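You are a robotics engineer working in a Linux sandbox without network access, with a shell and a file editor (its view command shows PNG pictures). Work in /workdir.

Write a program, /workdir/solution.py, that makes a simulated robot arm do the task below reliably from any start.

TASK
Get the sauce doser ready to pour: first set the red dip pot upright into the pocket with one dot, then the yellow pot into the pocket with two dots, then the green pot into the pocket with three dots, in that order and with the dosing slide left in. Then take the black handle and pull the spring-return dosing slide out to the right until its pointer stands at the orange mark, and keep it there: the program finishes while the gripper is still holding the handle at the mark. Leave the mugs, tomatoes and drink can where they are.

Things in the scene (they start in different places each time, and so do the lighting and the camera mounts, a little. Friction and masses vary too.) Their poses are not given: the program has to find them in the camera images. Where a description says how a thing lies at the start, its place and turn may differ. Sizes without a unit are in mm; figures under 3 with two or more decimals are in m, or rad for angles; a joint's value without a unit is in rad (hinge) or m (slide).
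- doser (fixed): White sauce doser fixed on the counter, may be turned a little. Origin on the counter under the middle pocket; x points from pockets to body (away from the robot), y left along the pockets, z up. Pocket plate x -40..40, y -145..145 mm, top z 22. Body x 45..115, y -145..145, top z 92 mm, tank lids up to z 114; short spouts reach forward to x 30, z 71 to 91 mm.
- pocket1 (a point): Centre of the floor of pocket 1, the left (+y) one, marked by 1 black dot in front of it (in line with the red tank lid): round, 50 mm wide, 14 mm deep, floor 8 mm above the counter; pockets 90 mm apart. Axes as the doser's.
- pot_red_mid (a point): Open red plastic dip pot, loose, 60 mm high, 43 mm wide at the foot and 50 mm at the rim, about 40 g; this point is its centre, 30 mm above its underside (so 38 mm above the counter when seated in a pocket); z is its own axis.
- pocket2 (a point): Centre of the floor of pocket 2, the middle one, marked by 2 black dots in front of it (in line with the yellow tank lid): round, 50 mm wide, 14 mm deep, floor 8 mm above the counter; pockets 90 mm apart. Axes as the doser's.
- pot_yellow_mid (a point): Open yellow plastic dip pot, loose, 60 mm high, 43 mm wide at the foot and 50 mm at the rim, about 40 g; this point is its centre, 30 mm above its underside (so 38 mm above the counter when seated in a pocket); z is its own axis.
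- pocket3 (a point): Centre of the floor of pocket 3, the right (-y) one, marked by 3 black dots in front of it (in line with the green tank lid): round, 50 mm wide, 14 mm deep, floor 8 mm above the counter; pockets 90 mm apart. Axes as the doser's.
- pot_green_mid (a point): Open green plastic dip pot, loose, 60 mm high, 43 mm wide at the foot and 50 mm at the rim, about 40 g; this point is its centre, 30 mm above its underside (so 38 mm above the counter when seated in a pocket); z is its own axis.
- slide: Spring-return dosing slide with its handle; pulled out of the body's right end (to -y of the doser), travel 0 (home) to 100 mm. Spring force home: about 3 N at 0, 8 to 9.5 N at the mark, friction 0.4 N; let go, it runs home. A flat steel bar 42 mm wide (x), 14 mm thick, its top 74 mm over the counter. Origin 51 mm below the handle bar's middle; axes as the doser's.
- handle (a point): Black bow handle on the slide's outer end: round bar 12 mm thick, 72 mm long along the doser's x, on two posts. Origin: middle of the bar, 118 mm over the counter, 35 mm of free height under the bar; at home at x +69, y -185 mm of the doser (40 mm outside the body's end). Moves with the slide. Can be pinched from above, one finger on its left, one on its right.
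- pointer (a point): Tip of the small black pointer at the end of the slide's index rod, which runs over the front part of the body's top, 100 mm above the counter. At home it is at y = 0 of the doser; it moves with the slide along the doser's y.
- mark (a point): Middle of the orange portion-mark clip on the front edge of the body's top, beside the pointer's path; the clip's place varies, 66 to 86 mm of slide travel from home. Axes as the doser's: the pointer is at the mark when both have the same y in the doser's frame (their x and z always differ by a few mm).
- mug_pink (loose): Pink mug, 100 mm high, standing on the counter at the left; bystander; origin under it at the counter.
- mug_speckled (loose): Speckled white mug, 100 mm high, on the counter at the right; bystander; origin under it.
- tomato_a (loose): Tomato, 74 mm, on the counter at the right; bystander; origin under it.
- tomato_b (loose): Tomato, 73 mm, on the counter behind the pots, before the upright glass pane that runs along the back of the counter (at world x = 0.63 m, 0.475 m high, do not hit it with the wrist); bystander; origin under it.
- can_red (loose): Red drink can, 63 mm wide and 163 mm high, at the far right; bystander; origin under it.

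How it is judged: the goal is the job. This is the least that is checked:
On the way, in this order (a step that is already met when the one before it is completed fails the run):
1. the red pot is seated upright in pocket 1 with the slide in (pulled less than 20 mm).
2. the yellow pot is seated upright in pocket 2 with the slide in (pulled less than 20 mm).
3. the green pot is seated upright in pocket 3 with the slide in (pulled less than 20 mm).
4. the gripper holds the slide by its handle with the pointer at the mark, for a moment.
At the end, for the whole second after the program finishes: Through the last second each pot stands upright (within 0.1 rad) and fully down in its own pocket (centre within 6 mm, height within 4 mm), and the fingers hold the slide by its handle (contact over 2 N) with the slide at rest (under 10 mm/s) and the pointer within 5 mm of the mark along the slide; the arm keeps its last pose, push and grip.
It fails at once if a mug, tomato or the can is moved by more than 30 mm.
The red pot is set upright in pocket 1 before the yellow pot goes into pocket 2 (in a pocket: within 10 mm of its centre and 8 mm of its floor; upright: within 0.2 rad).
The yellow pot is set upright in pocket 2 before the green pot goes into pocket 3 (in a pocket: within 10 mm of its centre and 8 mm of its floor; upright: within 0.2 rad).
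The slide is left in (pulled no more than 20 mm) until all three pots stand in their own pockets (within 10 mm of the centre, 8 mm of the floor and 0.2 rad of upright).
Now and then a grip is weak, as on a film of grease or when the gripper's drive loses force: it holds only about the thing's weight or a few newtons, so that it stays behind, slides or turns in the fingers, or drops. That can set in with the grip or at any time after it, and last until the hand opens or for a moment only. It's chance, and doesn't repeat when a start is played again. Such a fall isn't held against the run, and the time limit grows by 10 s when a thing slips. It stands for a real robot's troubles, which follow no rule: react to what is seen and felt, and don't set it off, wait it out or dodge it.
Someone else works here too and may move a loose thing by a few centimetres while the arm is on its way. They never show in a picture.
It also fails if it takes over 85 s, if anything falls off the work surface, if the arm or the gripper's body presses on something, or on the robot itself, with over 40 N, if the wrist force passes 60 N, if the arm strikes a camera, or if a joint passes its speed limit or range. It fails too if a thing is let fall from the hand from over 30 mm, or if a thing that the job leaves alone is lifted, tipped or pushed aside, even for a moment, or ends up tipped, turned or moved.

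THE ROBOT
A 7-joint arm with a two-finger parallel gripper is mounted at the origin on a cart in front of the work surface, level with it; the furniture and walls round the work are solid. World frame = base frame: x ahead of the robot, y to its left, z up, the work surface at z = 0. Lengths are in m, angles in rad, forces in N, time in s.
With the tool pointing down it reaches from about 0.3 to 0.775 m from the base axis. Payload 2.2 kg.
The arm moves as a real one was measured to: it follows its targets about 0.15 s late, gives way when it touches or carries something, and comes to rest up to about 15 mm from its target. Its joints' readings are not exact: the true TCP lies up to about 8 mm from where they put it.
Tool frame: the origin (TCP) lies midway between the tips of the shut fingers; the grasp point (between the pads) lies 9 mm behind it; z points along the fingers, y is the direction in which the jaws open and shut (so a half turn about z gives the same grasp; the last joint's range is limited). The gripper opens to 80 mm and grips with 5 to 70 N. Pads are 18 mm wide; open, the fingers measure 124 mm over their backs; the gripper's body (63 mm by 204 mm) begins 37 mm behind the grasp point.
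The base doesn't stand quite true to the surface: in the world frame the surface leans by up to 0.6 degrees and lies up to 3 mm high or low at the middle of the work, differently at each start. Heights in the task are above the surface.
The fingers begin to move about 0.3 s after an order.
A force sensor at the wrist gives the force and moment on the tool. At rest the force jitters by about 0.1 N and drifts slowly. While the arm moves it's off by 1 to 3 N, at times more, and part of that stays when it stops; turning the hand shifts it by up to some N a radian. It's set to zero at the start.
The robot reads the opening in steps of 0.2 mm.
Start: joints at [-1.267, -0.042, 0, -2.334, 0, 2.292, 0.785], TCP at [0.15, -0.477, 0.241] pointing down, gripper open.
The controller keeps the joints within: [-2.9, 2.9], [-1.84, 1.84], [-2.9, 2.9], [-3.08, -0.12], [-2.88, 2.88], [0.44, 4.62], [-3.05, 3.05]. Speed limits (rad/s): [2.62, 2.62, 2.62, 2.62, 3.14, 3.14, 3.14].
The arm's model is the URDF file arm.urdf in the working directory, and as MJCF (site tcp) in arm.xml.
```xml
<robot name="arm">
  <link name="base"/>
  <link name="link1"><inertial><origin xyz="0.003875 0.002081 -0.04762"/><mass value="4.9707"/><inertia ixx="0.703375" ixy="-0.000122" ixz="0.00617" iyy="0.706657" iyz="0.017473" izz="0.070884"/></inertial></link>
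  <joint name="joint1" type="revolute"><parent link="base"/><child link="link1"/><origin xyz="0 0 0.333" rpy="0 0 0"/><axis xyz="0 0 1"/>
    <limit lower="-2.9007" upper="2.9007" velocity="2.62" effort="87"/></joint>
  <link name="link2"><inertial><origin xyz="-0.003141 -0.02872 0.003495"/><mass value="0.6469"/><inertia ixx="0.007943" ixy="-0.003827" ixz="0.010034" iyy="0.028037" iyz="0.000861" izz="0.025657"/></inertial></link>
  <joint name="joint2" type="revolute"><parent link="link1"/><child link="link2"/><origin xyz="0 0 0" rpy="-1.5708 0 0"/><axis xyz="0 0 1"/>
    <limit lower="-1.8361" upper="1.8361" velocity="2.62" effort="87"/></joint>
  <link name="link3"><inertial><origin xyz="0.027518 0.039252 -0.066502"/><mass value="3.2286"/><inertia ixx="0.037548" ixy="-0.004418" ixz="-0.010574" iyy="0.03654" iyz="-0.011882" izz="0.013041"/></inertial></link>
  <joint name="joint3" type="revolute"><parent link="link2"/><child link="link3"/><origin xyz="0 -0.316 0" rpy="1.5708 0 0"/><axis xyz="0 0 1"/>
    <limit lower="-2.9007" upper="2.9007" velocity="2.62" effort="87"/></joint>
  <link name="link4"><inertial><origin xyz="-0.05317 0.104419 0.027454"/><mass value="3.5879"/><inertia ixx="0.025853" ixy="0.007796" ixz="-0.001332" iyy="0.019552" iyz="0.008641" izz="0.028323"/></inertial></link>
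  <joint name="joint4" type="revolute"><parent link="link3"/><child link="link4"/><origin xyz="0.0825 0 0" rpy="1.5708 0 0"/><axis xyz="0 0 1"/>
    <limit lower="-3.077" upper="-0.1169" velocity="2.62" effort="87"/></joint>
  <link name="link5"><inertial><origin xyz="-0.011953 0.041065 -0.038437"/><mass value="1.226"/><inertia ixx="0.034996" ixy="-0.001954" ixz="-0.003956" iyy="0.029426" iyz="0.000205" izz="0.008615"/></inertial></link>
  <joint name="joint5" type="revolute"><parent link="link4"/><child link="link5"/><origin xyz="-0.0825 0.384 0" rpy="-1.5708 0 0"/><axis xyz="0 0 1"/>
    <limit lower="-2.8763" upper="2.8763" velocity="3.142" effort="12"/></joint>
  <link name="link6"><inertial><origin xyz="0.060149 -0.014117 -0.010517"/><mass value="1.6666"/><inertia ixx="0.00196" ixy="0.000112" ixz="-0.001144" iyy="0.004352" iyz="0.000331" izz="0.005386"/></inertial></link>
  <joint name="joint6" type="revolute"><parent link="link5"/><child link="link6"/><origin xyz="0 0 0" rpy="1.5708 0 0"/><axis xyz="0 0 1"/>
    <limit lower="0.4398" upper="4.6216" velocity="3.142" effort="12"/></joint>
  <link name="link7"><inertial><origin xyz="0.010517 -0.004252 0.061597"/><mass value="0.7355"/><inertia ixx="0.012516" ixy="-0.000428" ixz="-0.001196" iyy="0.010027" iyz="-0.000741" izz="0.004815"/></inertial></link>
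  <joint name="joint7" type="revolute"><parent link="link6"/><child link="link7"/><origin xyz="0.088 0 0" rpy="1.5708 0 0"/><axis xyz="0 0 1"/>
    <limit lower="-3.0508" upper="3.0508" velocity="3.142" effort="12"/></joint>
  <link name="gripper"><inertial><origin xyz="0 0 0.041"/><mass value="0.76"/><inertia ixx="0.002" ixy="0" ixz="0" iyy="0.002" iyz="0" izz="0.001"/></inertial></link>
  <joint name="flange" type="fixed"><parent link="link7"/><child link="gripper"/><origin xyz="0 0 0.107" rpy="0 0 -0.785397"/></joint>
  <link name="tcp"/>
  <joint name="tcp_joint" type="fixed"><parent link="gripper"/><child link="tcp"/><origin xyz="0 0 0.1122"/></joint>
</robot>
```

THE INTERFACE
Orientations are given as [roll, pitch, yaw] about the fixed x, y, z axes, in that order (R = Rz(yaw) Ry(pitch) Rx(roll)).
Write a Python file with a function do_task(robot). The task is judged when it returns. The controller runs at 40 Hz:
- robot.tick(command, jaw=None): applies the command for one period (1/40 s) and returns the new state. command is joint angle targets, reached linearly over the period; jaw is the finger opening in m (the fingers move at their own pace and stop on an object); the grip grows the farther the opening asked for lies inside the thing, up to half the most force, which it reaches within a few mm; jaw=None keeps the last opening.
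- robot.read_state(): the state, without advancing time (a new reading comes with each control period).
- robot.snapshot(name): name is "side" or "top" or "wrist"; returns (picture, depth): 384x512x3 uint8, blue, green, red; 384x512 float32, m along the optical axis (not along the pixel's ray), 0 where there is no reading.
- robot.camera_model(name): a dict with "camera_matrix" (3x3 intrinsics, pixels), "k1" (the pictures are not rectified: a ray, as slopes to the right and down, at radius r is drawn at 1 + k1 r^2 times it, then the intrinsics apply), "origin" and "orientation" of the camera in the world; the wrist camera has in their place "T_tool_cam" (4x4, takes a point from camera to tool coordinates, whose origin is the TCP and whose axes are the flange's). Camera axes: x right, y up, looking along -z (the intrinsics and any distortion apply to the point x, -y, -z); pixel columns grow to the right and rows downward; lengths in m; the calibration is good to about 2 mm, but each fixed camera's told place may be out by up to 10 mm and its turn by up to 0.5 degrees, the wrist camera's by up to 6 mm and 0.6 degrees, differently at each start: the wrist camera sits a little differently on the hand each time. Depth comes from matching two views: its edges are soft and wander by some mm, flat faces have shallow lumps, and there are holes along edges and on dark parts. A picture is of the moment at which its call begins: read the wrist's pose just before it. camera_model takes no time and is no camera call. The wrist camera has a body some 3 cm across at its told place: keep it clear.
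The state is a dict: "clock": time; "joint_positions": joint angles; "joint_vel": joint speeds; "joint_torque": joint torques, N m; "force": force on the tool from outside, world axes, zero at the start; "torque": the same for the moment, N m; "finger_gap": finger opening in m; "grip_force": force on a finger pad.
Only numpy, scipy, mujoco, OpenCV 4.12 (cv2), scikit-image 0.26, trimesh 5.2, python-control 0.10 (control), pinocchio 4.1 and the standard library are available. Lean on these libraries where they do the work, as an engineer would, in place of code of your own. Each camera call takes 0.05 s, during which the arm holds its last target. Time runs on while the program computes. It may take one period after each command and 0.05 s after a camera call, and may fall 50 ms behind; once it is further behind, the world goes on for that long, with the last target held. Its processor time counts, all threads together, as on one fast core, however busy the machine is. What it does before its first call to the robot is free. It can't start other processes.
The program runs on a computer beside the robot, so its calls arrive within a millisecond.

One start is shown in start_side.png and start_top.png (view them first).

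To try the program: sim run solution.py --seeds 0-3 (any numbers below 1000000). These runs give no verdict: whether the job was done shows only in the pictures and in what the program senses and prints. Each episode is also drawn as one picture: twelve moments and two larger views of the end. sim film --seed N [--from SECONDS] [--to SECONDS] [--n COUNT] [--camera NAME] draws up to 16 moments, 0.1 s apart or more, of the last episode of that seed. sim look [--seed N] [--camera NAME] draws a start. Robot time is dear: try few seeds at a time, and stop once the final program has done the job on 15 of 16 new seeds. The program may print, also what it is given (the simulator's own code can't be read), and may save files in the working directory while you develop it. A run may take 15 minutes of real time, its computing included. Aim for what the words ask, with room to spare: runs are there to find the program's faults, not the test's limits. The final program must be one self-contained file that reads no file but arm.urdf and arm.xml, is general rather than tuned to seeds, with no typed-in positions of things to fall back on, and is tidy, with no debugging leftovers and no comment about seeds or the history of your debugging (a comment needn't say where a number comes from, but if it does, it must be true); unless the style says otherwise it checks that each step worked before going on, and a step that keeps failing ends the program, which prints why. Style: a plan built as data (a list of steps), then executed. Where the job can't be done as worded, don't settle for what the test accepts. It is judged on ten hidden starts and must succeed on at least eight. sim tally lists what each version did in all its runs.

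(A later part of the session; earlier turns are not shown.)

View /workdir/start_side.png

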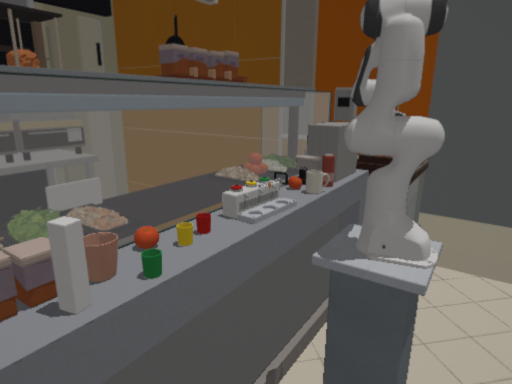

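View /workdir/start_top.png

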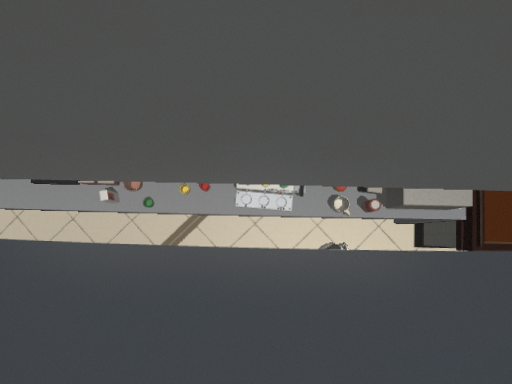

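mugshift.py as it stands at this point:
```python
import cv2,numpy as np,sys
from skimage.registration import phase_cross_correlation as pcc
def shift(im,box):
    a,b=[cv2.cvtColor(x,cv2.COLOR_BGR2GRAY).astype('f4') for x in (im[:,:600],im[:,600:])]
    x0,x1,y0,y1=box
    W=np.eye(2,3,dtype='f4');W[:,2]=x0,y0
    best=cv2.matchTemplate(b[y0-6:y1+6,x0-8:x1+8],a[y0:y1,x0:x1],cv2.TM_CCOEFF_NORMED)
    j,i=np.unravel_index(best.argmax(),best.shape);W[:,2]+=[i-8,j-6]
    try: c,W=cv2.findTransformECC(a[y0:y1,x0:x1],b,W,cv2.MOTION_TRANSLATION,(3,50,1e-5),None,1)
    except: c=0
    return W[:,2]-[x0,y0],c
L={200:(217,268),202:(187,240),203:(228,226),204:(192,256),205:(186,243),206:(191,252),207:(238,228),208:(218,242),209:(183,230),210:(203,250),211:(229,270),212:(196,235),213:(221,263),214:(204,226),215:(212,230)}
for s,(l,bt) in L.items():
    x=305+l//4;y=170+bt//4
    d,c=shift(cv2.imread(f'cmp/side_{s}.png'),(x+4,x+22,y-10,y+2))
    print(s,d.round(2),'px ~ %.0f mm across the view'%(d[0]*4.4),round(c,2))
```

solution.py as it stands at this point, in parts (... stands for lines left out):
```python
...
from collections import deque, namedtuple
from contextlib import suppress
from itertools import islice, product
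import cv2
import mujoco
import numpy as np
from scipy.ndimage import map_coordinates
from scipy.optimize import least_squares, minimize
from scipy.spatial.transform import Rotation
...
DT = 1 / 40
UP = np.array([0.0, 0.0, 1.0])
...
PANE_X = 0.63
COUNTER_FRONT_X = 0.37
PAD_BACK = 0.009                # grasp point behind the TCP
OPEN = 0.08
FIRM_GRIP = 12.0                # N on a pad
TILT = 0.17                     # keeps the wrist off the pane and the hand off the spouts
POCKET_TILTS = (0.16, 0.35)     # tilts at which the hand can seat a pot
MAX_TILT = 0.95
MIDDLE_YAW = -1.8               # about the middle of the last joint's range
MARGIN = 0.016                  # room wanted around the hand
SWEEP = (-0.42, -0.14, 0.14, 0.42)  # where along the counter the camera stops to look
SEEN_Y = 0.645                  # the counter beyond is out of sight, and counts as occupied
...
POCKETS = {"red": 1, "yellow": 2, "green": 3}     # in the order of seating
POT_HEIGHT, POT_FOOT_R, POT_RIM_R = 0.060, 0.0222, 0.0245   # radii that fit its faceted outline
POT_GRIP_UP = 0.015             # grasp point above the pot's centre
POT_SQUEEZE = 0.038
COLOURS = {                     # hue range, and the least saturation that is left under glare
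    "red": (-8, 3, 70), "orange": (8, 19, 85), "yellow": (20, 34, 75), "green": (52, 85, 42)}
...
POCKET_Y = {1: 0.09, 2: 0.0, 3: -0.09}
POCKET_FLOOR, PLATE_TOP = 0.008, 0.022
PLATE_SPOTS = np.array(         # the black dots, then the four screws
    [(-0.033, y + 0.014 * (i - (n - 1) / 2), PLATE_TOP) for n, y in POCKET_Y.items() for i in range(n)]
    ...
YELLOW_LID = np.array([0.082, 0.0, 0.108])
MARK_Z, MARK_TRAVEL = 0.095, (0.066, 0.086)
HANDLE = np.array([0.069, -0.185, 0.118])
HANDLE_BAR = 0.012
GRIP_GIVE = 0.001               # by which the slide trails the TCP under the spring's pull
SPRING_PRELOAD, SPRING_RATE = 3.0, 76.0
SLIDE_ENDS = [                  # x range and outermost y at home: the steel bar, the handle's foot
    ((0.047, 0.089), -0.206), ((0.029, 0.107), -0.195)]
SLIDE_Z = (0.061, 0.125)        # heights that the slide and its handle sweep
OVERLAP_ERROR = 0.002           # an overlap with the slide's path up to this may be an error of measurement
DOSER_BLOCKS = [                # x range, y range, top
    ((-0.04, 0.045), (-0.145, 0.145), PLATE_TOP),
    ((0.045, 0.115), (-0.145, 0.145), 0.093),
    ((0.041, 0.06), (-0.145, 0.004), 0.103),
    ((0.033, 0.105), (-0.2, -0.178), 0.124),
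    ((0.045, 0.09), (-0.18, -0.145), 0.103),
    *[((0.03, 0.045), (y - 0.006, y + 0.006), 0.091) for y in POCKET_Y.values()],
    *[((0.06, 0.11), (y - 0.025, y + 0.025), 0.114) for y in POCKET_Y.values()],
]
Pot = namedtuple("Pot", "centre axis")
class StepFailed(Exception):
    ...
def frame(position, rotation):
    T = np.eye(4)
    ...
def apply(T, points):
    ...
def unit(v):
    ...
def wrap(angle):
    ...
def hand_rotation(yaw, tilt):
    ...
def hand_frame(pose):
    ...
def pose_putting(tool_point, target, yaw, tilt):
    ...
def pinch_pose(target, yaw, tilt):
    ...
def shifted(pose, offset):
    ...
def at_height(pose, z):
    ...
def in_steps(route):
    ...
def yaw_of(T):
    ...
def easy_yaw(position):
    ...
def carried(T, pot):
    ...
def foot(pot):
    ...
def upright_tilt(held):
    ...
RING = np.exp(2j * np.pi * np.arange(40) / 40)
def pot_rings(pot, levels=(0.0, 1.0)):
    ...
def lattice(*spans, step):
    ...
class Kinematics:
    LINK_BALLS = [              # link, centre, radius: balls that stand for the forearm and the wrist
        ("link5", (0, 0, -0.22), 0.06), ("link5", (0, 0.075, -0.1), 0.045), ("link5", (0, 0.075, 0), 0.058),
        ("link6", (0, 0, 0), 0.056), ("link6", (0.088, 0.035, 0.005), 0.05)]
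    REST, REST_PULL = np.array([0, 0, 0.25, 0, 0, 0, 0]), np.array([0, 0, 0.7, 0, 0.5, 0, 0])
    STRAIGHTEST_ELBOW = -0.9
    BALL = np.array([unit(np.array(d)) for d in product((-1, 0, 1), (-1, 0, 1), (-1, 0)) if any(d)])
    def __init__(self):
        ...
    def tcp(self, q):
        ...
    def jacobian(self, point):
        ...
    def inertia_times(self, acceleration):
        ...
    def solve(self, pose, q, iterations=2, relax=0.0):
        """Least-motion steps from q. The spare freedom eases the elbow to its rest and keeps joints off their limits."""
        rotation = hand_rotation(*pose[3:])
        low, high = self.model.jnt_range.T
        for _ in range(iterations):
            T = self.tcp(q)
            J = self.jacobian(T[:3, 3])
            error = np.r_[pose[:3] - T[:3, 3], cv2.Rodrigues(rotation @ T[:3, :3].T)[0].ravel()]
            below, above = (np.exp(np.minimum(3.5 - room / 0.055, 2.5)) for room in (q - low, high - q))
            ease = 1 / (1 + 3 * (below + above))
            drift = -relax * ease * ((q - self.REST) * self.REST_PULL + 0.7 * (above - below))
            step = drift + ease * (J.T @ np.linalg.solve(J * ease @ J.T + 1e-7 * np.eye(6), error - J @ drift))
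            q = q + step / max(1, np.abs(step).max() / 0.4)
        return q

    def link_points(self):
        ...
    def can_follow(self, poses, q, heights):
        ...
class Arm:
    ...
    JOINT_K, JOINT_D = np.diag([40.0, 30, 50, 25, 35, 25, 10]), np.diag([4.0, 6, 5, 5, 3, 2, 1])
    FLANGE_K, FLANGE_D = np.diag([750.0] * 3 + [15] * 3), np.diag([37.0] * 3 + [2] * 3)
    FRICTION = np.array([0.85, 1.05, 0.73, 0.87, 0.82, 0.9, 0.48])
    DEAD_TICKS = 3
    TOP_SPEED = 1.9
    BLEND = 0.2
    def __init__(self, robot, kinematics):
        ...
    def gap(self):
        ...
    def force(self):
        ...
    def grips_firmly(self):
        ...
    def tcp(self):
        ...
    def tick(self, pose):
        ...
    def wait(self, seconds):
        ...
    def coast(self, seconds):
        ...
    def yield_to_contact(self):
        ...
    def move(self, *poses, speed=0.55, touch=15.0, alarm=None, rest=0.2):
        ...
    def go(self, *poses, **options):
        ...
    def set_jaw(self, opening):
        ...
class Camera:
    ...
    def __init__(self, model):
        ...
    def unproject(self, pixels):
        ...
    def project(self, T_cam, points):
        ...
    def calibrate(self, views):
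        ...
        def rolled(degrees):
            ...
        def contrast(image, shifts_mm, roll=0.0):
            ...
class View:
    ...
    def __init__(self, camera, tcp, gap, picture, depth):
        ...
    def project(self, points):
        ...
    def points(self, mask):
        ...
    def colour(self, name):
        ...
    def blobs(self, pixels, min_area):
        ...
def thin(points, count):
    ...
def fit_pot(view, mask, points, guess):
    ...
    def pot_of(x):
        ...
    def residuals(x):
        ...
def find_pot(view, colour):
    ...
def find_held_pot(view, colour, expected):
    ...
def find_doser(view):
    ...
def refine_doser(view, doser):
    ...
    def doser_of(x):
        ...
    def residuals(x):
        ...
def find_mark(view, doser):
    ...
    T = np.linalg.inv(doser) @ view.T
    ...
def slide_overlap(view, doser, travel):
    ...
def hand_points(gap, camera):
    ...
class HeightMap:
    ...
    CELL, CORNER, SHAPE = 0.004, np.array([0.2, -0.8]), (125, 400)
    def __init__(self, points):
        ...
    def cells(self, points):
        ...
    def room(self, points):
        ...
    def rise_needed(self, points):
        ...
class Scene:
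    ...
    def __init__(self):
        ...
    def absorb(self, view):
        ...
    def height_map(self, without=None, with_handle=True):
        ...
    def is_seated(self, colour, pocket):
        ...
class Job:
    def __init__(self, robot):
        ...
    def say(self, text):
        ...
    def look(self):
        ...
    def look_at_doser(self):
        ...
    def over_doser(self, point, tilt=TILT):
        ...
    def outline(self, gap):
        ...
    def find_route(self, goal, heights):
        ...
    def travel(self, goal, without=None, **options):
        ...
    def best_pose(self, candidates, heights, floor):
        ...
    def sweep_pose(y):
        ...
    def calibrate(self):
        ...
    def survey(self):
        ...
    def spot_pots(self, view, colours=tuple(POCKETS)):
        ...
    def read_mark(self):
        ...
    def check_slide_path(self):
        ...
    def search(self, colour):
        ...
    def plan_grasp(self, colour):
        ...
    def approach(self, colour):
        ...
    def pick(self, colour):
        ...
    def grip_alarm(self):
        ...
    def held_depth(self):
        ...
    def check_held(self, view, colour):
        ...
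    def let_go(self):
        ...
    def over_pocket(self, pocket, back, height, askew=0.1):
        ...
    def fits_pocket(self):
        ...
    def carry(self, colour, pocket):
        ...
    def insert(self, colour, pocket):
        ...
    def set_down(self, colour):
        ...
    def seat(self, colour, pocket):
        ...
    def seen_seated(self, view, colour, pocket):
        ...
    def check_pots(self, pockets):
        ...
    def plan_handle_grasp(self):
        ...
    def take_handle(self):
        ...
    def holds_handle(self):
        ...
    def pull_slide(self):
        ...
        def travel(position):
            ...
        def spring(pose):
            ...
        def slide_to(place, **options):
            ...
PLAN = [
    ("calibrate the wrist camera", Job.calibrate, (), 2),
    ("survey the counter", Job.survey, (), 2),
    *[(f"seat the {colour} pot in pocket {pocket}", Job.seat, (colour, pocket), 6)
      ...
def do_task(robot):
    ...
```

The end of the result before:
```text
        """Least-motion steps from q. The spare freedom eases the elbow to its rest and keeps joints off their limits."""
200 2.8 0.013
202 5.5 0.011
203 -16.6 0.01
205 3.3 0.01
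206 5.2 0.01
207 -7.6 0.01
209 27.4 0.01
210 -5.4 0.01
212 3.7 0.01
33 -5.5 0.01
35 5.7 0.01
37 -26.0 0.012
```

```bash
cd /workdir; sed -i 's/"""Least-motion steps from q. The spare freedom eases the elbow to its rest and keeps joints off their limits."""/"""Least-motion steps from q. The spare freedom eases the elbow to rest and keeps joints off their limits."""/' solution.py; sim run solution.py --seeds 300-307 > t300.txt 2>&1; grep -v "done$\|camera mount" t300.txt; sim tally | tail -1
```

```text
seed 300: ran (46.91 s, 0.41 s of it while the program computed)
  peaks (forces smoothed over 0.04 s; joint_speed as a share of its limit): {'wrist_N': 10.39, 'joint_speed': 0.63}; upsets: ['pot_red was moved 15 mm at 8.3 s']
  printed:
    [ 39.1 s] the mark is at 69.0 mm of travel
    [ 45.6 s] holding the slide +0.4 mm from the mark against 8.8 N
seed 301: ran (49.53 s, 0.72 s of it while the program computed)
  peaks (forces smoothed over 0.04 s; joint_speed as a share of its limit): {'wrist_N': 9.38, 'joint_speed': 0.71}; upsets: ['pot_red was moved 23 mm at 8.1 s']
  printed:
    [ 41.0 s] the mark is at 70.7 mm of travel
    [ 48.2 s] holding the slide +0.3 mm from the mark against 8.7 N
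seed 302: ran (51.81 s, 0.46 s of it while the program computed)
  peaks (forces smoothed over 0.04 s; joint_speed as a share of its limit): {'wrist_N': 10.35, 'joint_speed': 0.55}; upsets: ['pot_red was moved 35 mm at 8.3 s']
  printed:
    [ 13.8 s] seat the red pot in pocket 1: the grip on the red pot is poor
    [ 43.8 s] the mark is at 80.4 mm of travel
    [ 50.5 s] holding the slide +0.3 mm from the mark against 9.4 N
seed 303: ran (48.98 s, 0.33 s of it while the program computed)
  peaks (forces smoothed over 0.04 s; joint_speed as a share of its limit): {'wrist_N': 10.47, 'joint_speed': 0.62}
  printed:
    [ 40.9 s] the mark is at 83.5 mm of travel
    [ 47.7 s] holding the slide +0.4 mm from the mark against 10.2 N
seed 304: ran (49.8 s, 0.45 s of it while the program computed)
  peaks (forces smoothed over 0.04 s; joint_speed as a share of its limit): {'wrist_N': 10.77, 'joint_speed': 0.78}
  printed:
    [ 42.0 s] the mark is at 69.9 mm of travel
    [ 48.5 s] holding the slide +0.4 mm from the mark against 8.7 N
seed 305: ran (50.03 s, 1.5 s of it while the program computed)
  peaks (forces smoothed over 0.04 s; joint_speed as a share of its limit): {'wrist_N': 10.03, 'joint_speed': 0.7}; upsets: ['pot_red was moved 32 mm at 8.2 s']
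  printed:
    [ 18.9 s] seat the yellow pot in pocket 2: there is no room for the hand
    [ 42.1 s] the mark is at 73.7 mm of travel
    [ 48.7 s] holding the slide +0.2 mm from the mark against 8.9 N
seed 306: ran (49.59 s, 0.37 s of it while the program computed)
  peaks (forces smoothed over 0.04 s; joint_speed as a share of its limit): {'wrist_N': 10.43, 'joint_speed': 0.6}; upsets: ['pot_red was moved 31 mm at 7.1 s']
  printed:
    [ 41.7 s] the mark is at 68.8 mm of travel
    [ 48.3 s] holding the slide +0.5 mm from the mark against 9.0 N
seed 307: ran (48.46 s, 0.41 s of it while the program computed)
  peaks (forces smoothed over 0.04 s; joint_speed as a share of its limit): {'wrist_N': 11.05, 'joint_speed': 0.55}
  printed:
    [ 40.4 s] the mark is at 82.8 mm of travel
    [ 47.2 s] holding the slide +0.5 mm from the mark against 9.7 N
seed 300 drawn, picture: /workdir/pics/film_105_300.png
seed 301 drawn, picture: /workdir/pics/film_105_301.png
seed 302 drawn, picture: /workdir/pics/film_105_302.png
seed 303 drawn, picture: /workdir/pics/film_105_303.png
seed 304 drawn, picture: /workdir/pics/film_105_304.png
seed 305 drawn, picture: /workdir/pics/film_105_305.png
seed 306 drawn, picture: /workdir/pics/film_105_306.png
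seed 307 drawn, picture: /workdir/pics/film_105_307.png
8 run
version 23, solution.py as it stands: 8 runs, on seeds 300-307; peak wrist force 11 N, highest fall 0 mm, largest shift of a thing to be left alone 2 mm
```

```bash
cd /workdir; sim run solution.py --seeds 308-315 > t308.txt 2>&1; grep -v "done$\|camera mount" t308.txt; sim tally | tail -1
```

```text
seed 308: ran (50.37 s, 0.34 s of it while the program computed)
  peaks (forces smoothed over 0.04 s; joint_speed as a share of its limit): {'wrist_N': 10.82, 'joint_speed': 0.59}; upsets: ['pot_red was moved 21 mm at 8.2 s']
  printed:
    [ 41.5 s] the mark is at 83.5 mm of travel
    [ 49.1 s] holding the slide +0.2 mm from the mark against 10.0 N
seed 309: ran (48.23 s, 0.35 s of it while the program computed)
  peaks (forces smoothed over 0.04 s; joint_speed as a share of its limit): {'wrist_N': 11.61, 'joint_speed': 0.55}
  printed:
    [ 39.7 s] the mark is at 73.4 mm of travel
    [ 46.9 s] holding the slide +0.1 mm from the mark against 9.1 N
seed 310: ran (50.11 s, 0.56 s of it while the program computed)
  peaks (forces smoothed over 0.04 s; joint_speed as a share of its limit): {'wrist_N': 10.81, 'joint_speed': 0.61}
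  printed:
    [ 41.4 s] the mark is at 80.1 mm of travel
    [ 48.8 s] holding the slide +0.6 mm from the mark against 9.3 N
seed 311: ran (48.39 s, 0.34 s of it while the program computed)
  peaks (forces smoothed over 0.04 s; joint_speed as a share of its limit): {'wrist_N': 9.3, 'joint_speed': 0.55}
  printed:
    [ 39.9 s] the mark is at 70.3 mm of travel
    [ 47.1 s] holding the slide +0.3 mm from the mark against 8.3 N
seed 312: ran (44.63 s, 0.33 s of it while the program computed)
  peaks (forces smoothed over 0.04 s; joint_speed as a share of its limit): {'wrist_N': 7.28, 'joint_speed': 0.64}; upsets: ['pot_red was moved 31 mm at 8.4 s']
  printed:
    [ 41.6 s] the mark is at 79.9 mm of travel
    [ 42.8 s] find the slide's path clear: something that must stay where it is reaches 8 mm into the path; the slide cannot get to the mark without pushing it
    [ 43.3 s] find the slide's path clear: something that must stay where it is reaches 7 mm into the path; the slide cannot get to the mark without pushing it
    [ 43.3 s] giving up: could not find the slide's path clear in 2 tries
seed 313: ran (49.26 s, 0.33 s of it while the program computed)
  peaks (forces smoothed over 0.04 s; joint_speed as a share of its limit): {'wrist_N': 11.22, 'joint_speed': 0.57}; upsets: ['pot_red was moved 16 mm at 8.0 s']
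  printed:
    [ 40.9 s] the mark is at 78.9 mm of travel
    [ 48.0 s] holding the slide +0.5 mm from the mark against 9.5 N
seed 314: ran (60.67 s, 0.59 s of it while the program computed)
  peaks (forces smoothed over 0.04 s; joint_speed as a share of its limit): {'wrist_N': 14.77, 'joint_speed': 0.74}; upsets: ['pot_red was moved 18 mm at 8.2 s']
  printed:
    [  8.9 s] seat the red pot in pocket 1: there is no room for the hand
    [ 20.0 s] seat the red pot in pocket 1: the red pot has been set down to be taken afresh
    [ 52.6 s] the mark is at 79.9 mm of travel
    [ 59.4 s] holding the slide +0.4 mm from the mark against 9.4 N
seed 315: ran (52.91 s, 0.61 s of it while the program computed)
  peaks (forces smoothed over 0.04 s; joint_speed as a share of its limit): {'wrist_N': 8.91, 'joint_speed': 0.65}
  printed:
    [ 14.8 s] seat the red pot in pocket 1: the red pot has been set down to be taken afresh
    [ 45.1 s] the mark is at 69.1 mm of travel
    [ 51.6 s] holding the slide +0.2 mm from the mark against 8.2 N
seed 308 drawn, picture: /workdir/pics/film_113_308.png
seed 309 drawn, picture: /workdir/pics/film_113_309.png
seed 310 drawn, picture: /workdir/pics/film_113_310.png
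seed 311 drawn, picture: /workdir/pics/film_113_311.png
seed 312 drawn, picture: /workdir/pics/film_113_312.png
seed 313 drawn, picture: /workdir/pics/film_113_313.png
seed 314 drawn, picture: /workdir/pics/film_113_314.png
seed 315 drawn, picture: /workdir/pics/film_113_315.png
8 run
version 23, solution.py as it stands: 16 runs, on seeds 300-315; peak wrist force 15 N, highest fall 0 mm, largest shift of a thing to be left alone 2 mm
```

```bash
cd /workdir; for s in $(seq 300 315); do o=$(sim film --seed $s --n 2 --camera side); cp $(echo "$o" | grep -o '[^ ]*\.png' | head -1) cmp/side_$s.png; done
python3 -c "
import cv2,numpy as np
t=[]
for s in range(300,316):
    b=cv2.imread(f'cmp/side_{s}.png')[:,600:]
    o=np.clip(cv2.resize(b[175:280,255:405],None,fx=3,fy=3,interpolation=cv2.INTER_CUBIC)*1.3,0,255).astype(np.uint8)
    cv2.putText(o,str(s),(10,30),0,1,(0,255,0),2);t.append(o)
cv2.imwrite('cmp/end.png',np.vstack([np.hstack(t[i:i+4]) for i in (0,4,8,12)]))
"; o=$(sim film --seed 312 --from 42.8 --to 43.2 --n 2 --camera wrist); cp $(echo "$o" | grep -o '[^ ]*\.png' | head -1) cmp/w312.png; grep -c "check the three pots: done" t300.txt t308.txt; grep -n -i "seed\|debug\|pickle\|open(" solution.py
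```

View /workdir/cmp/end.png

View /workdir/cmp/w312.png

```text
t300.txt:8
t308.txt:8
```

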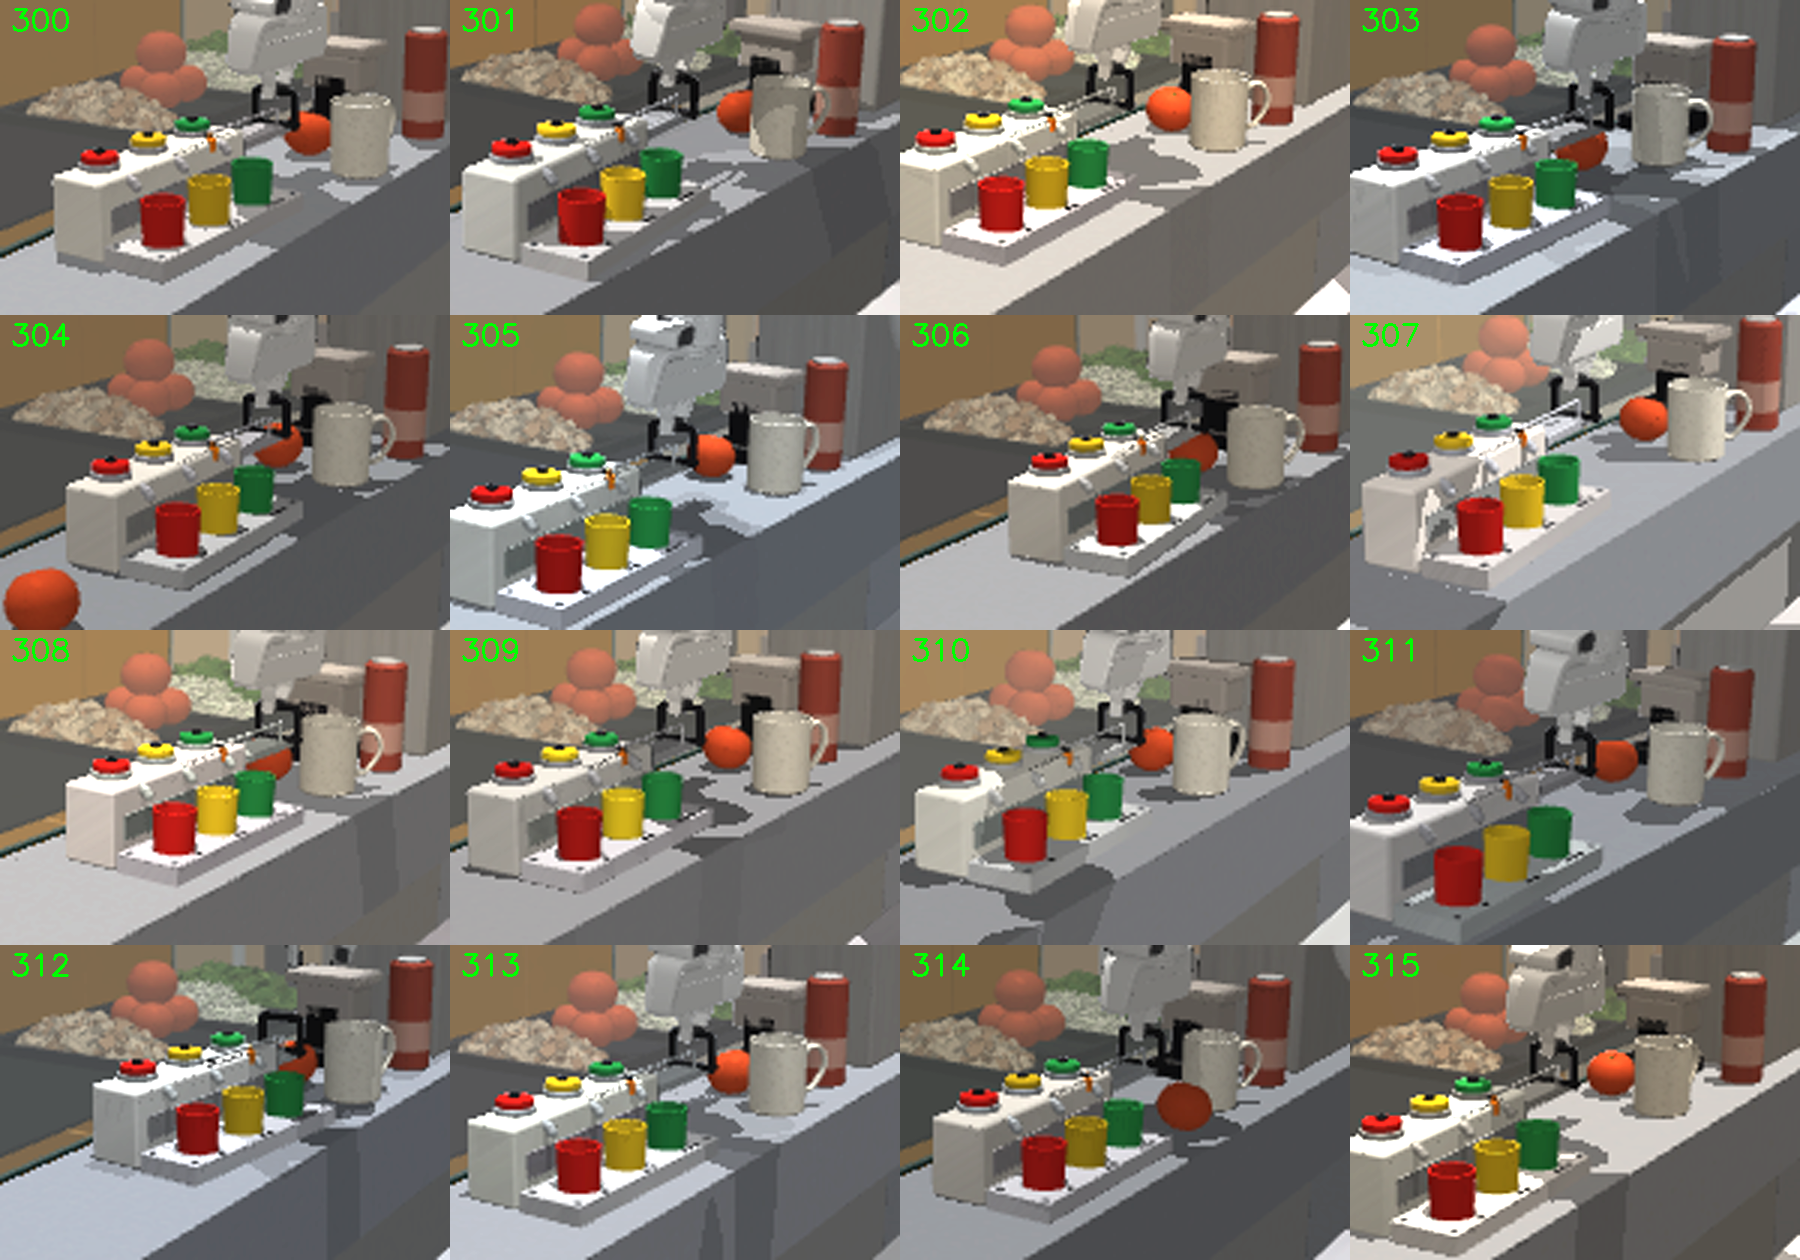

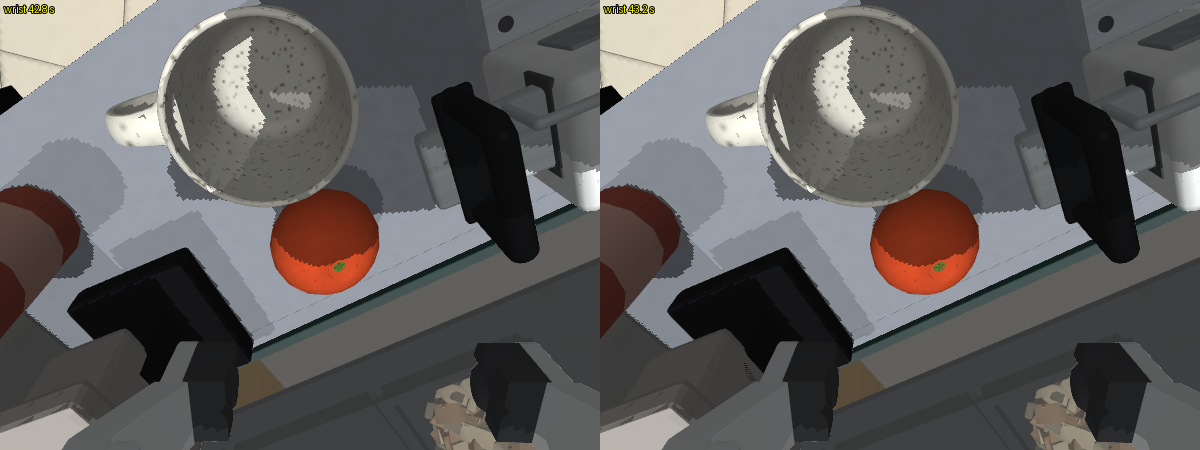

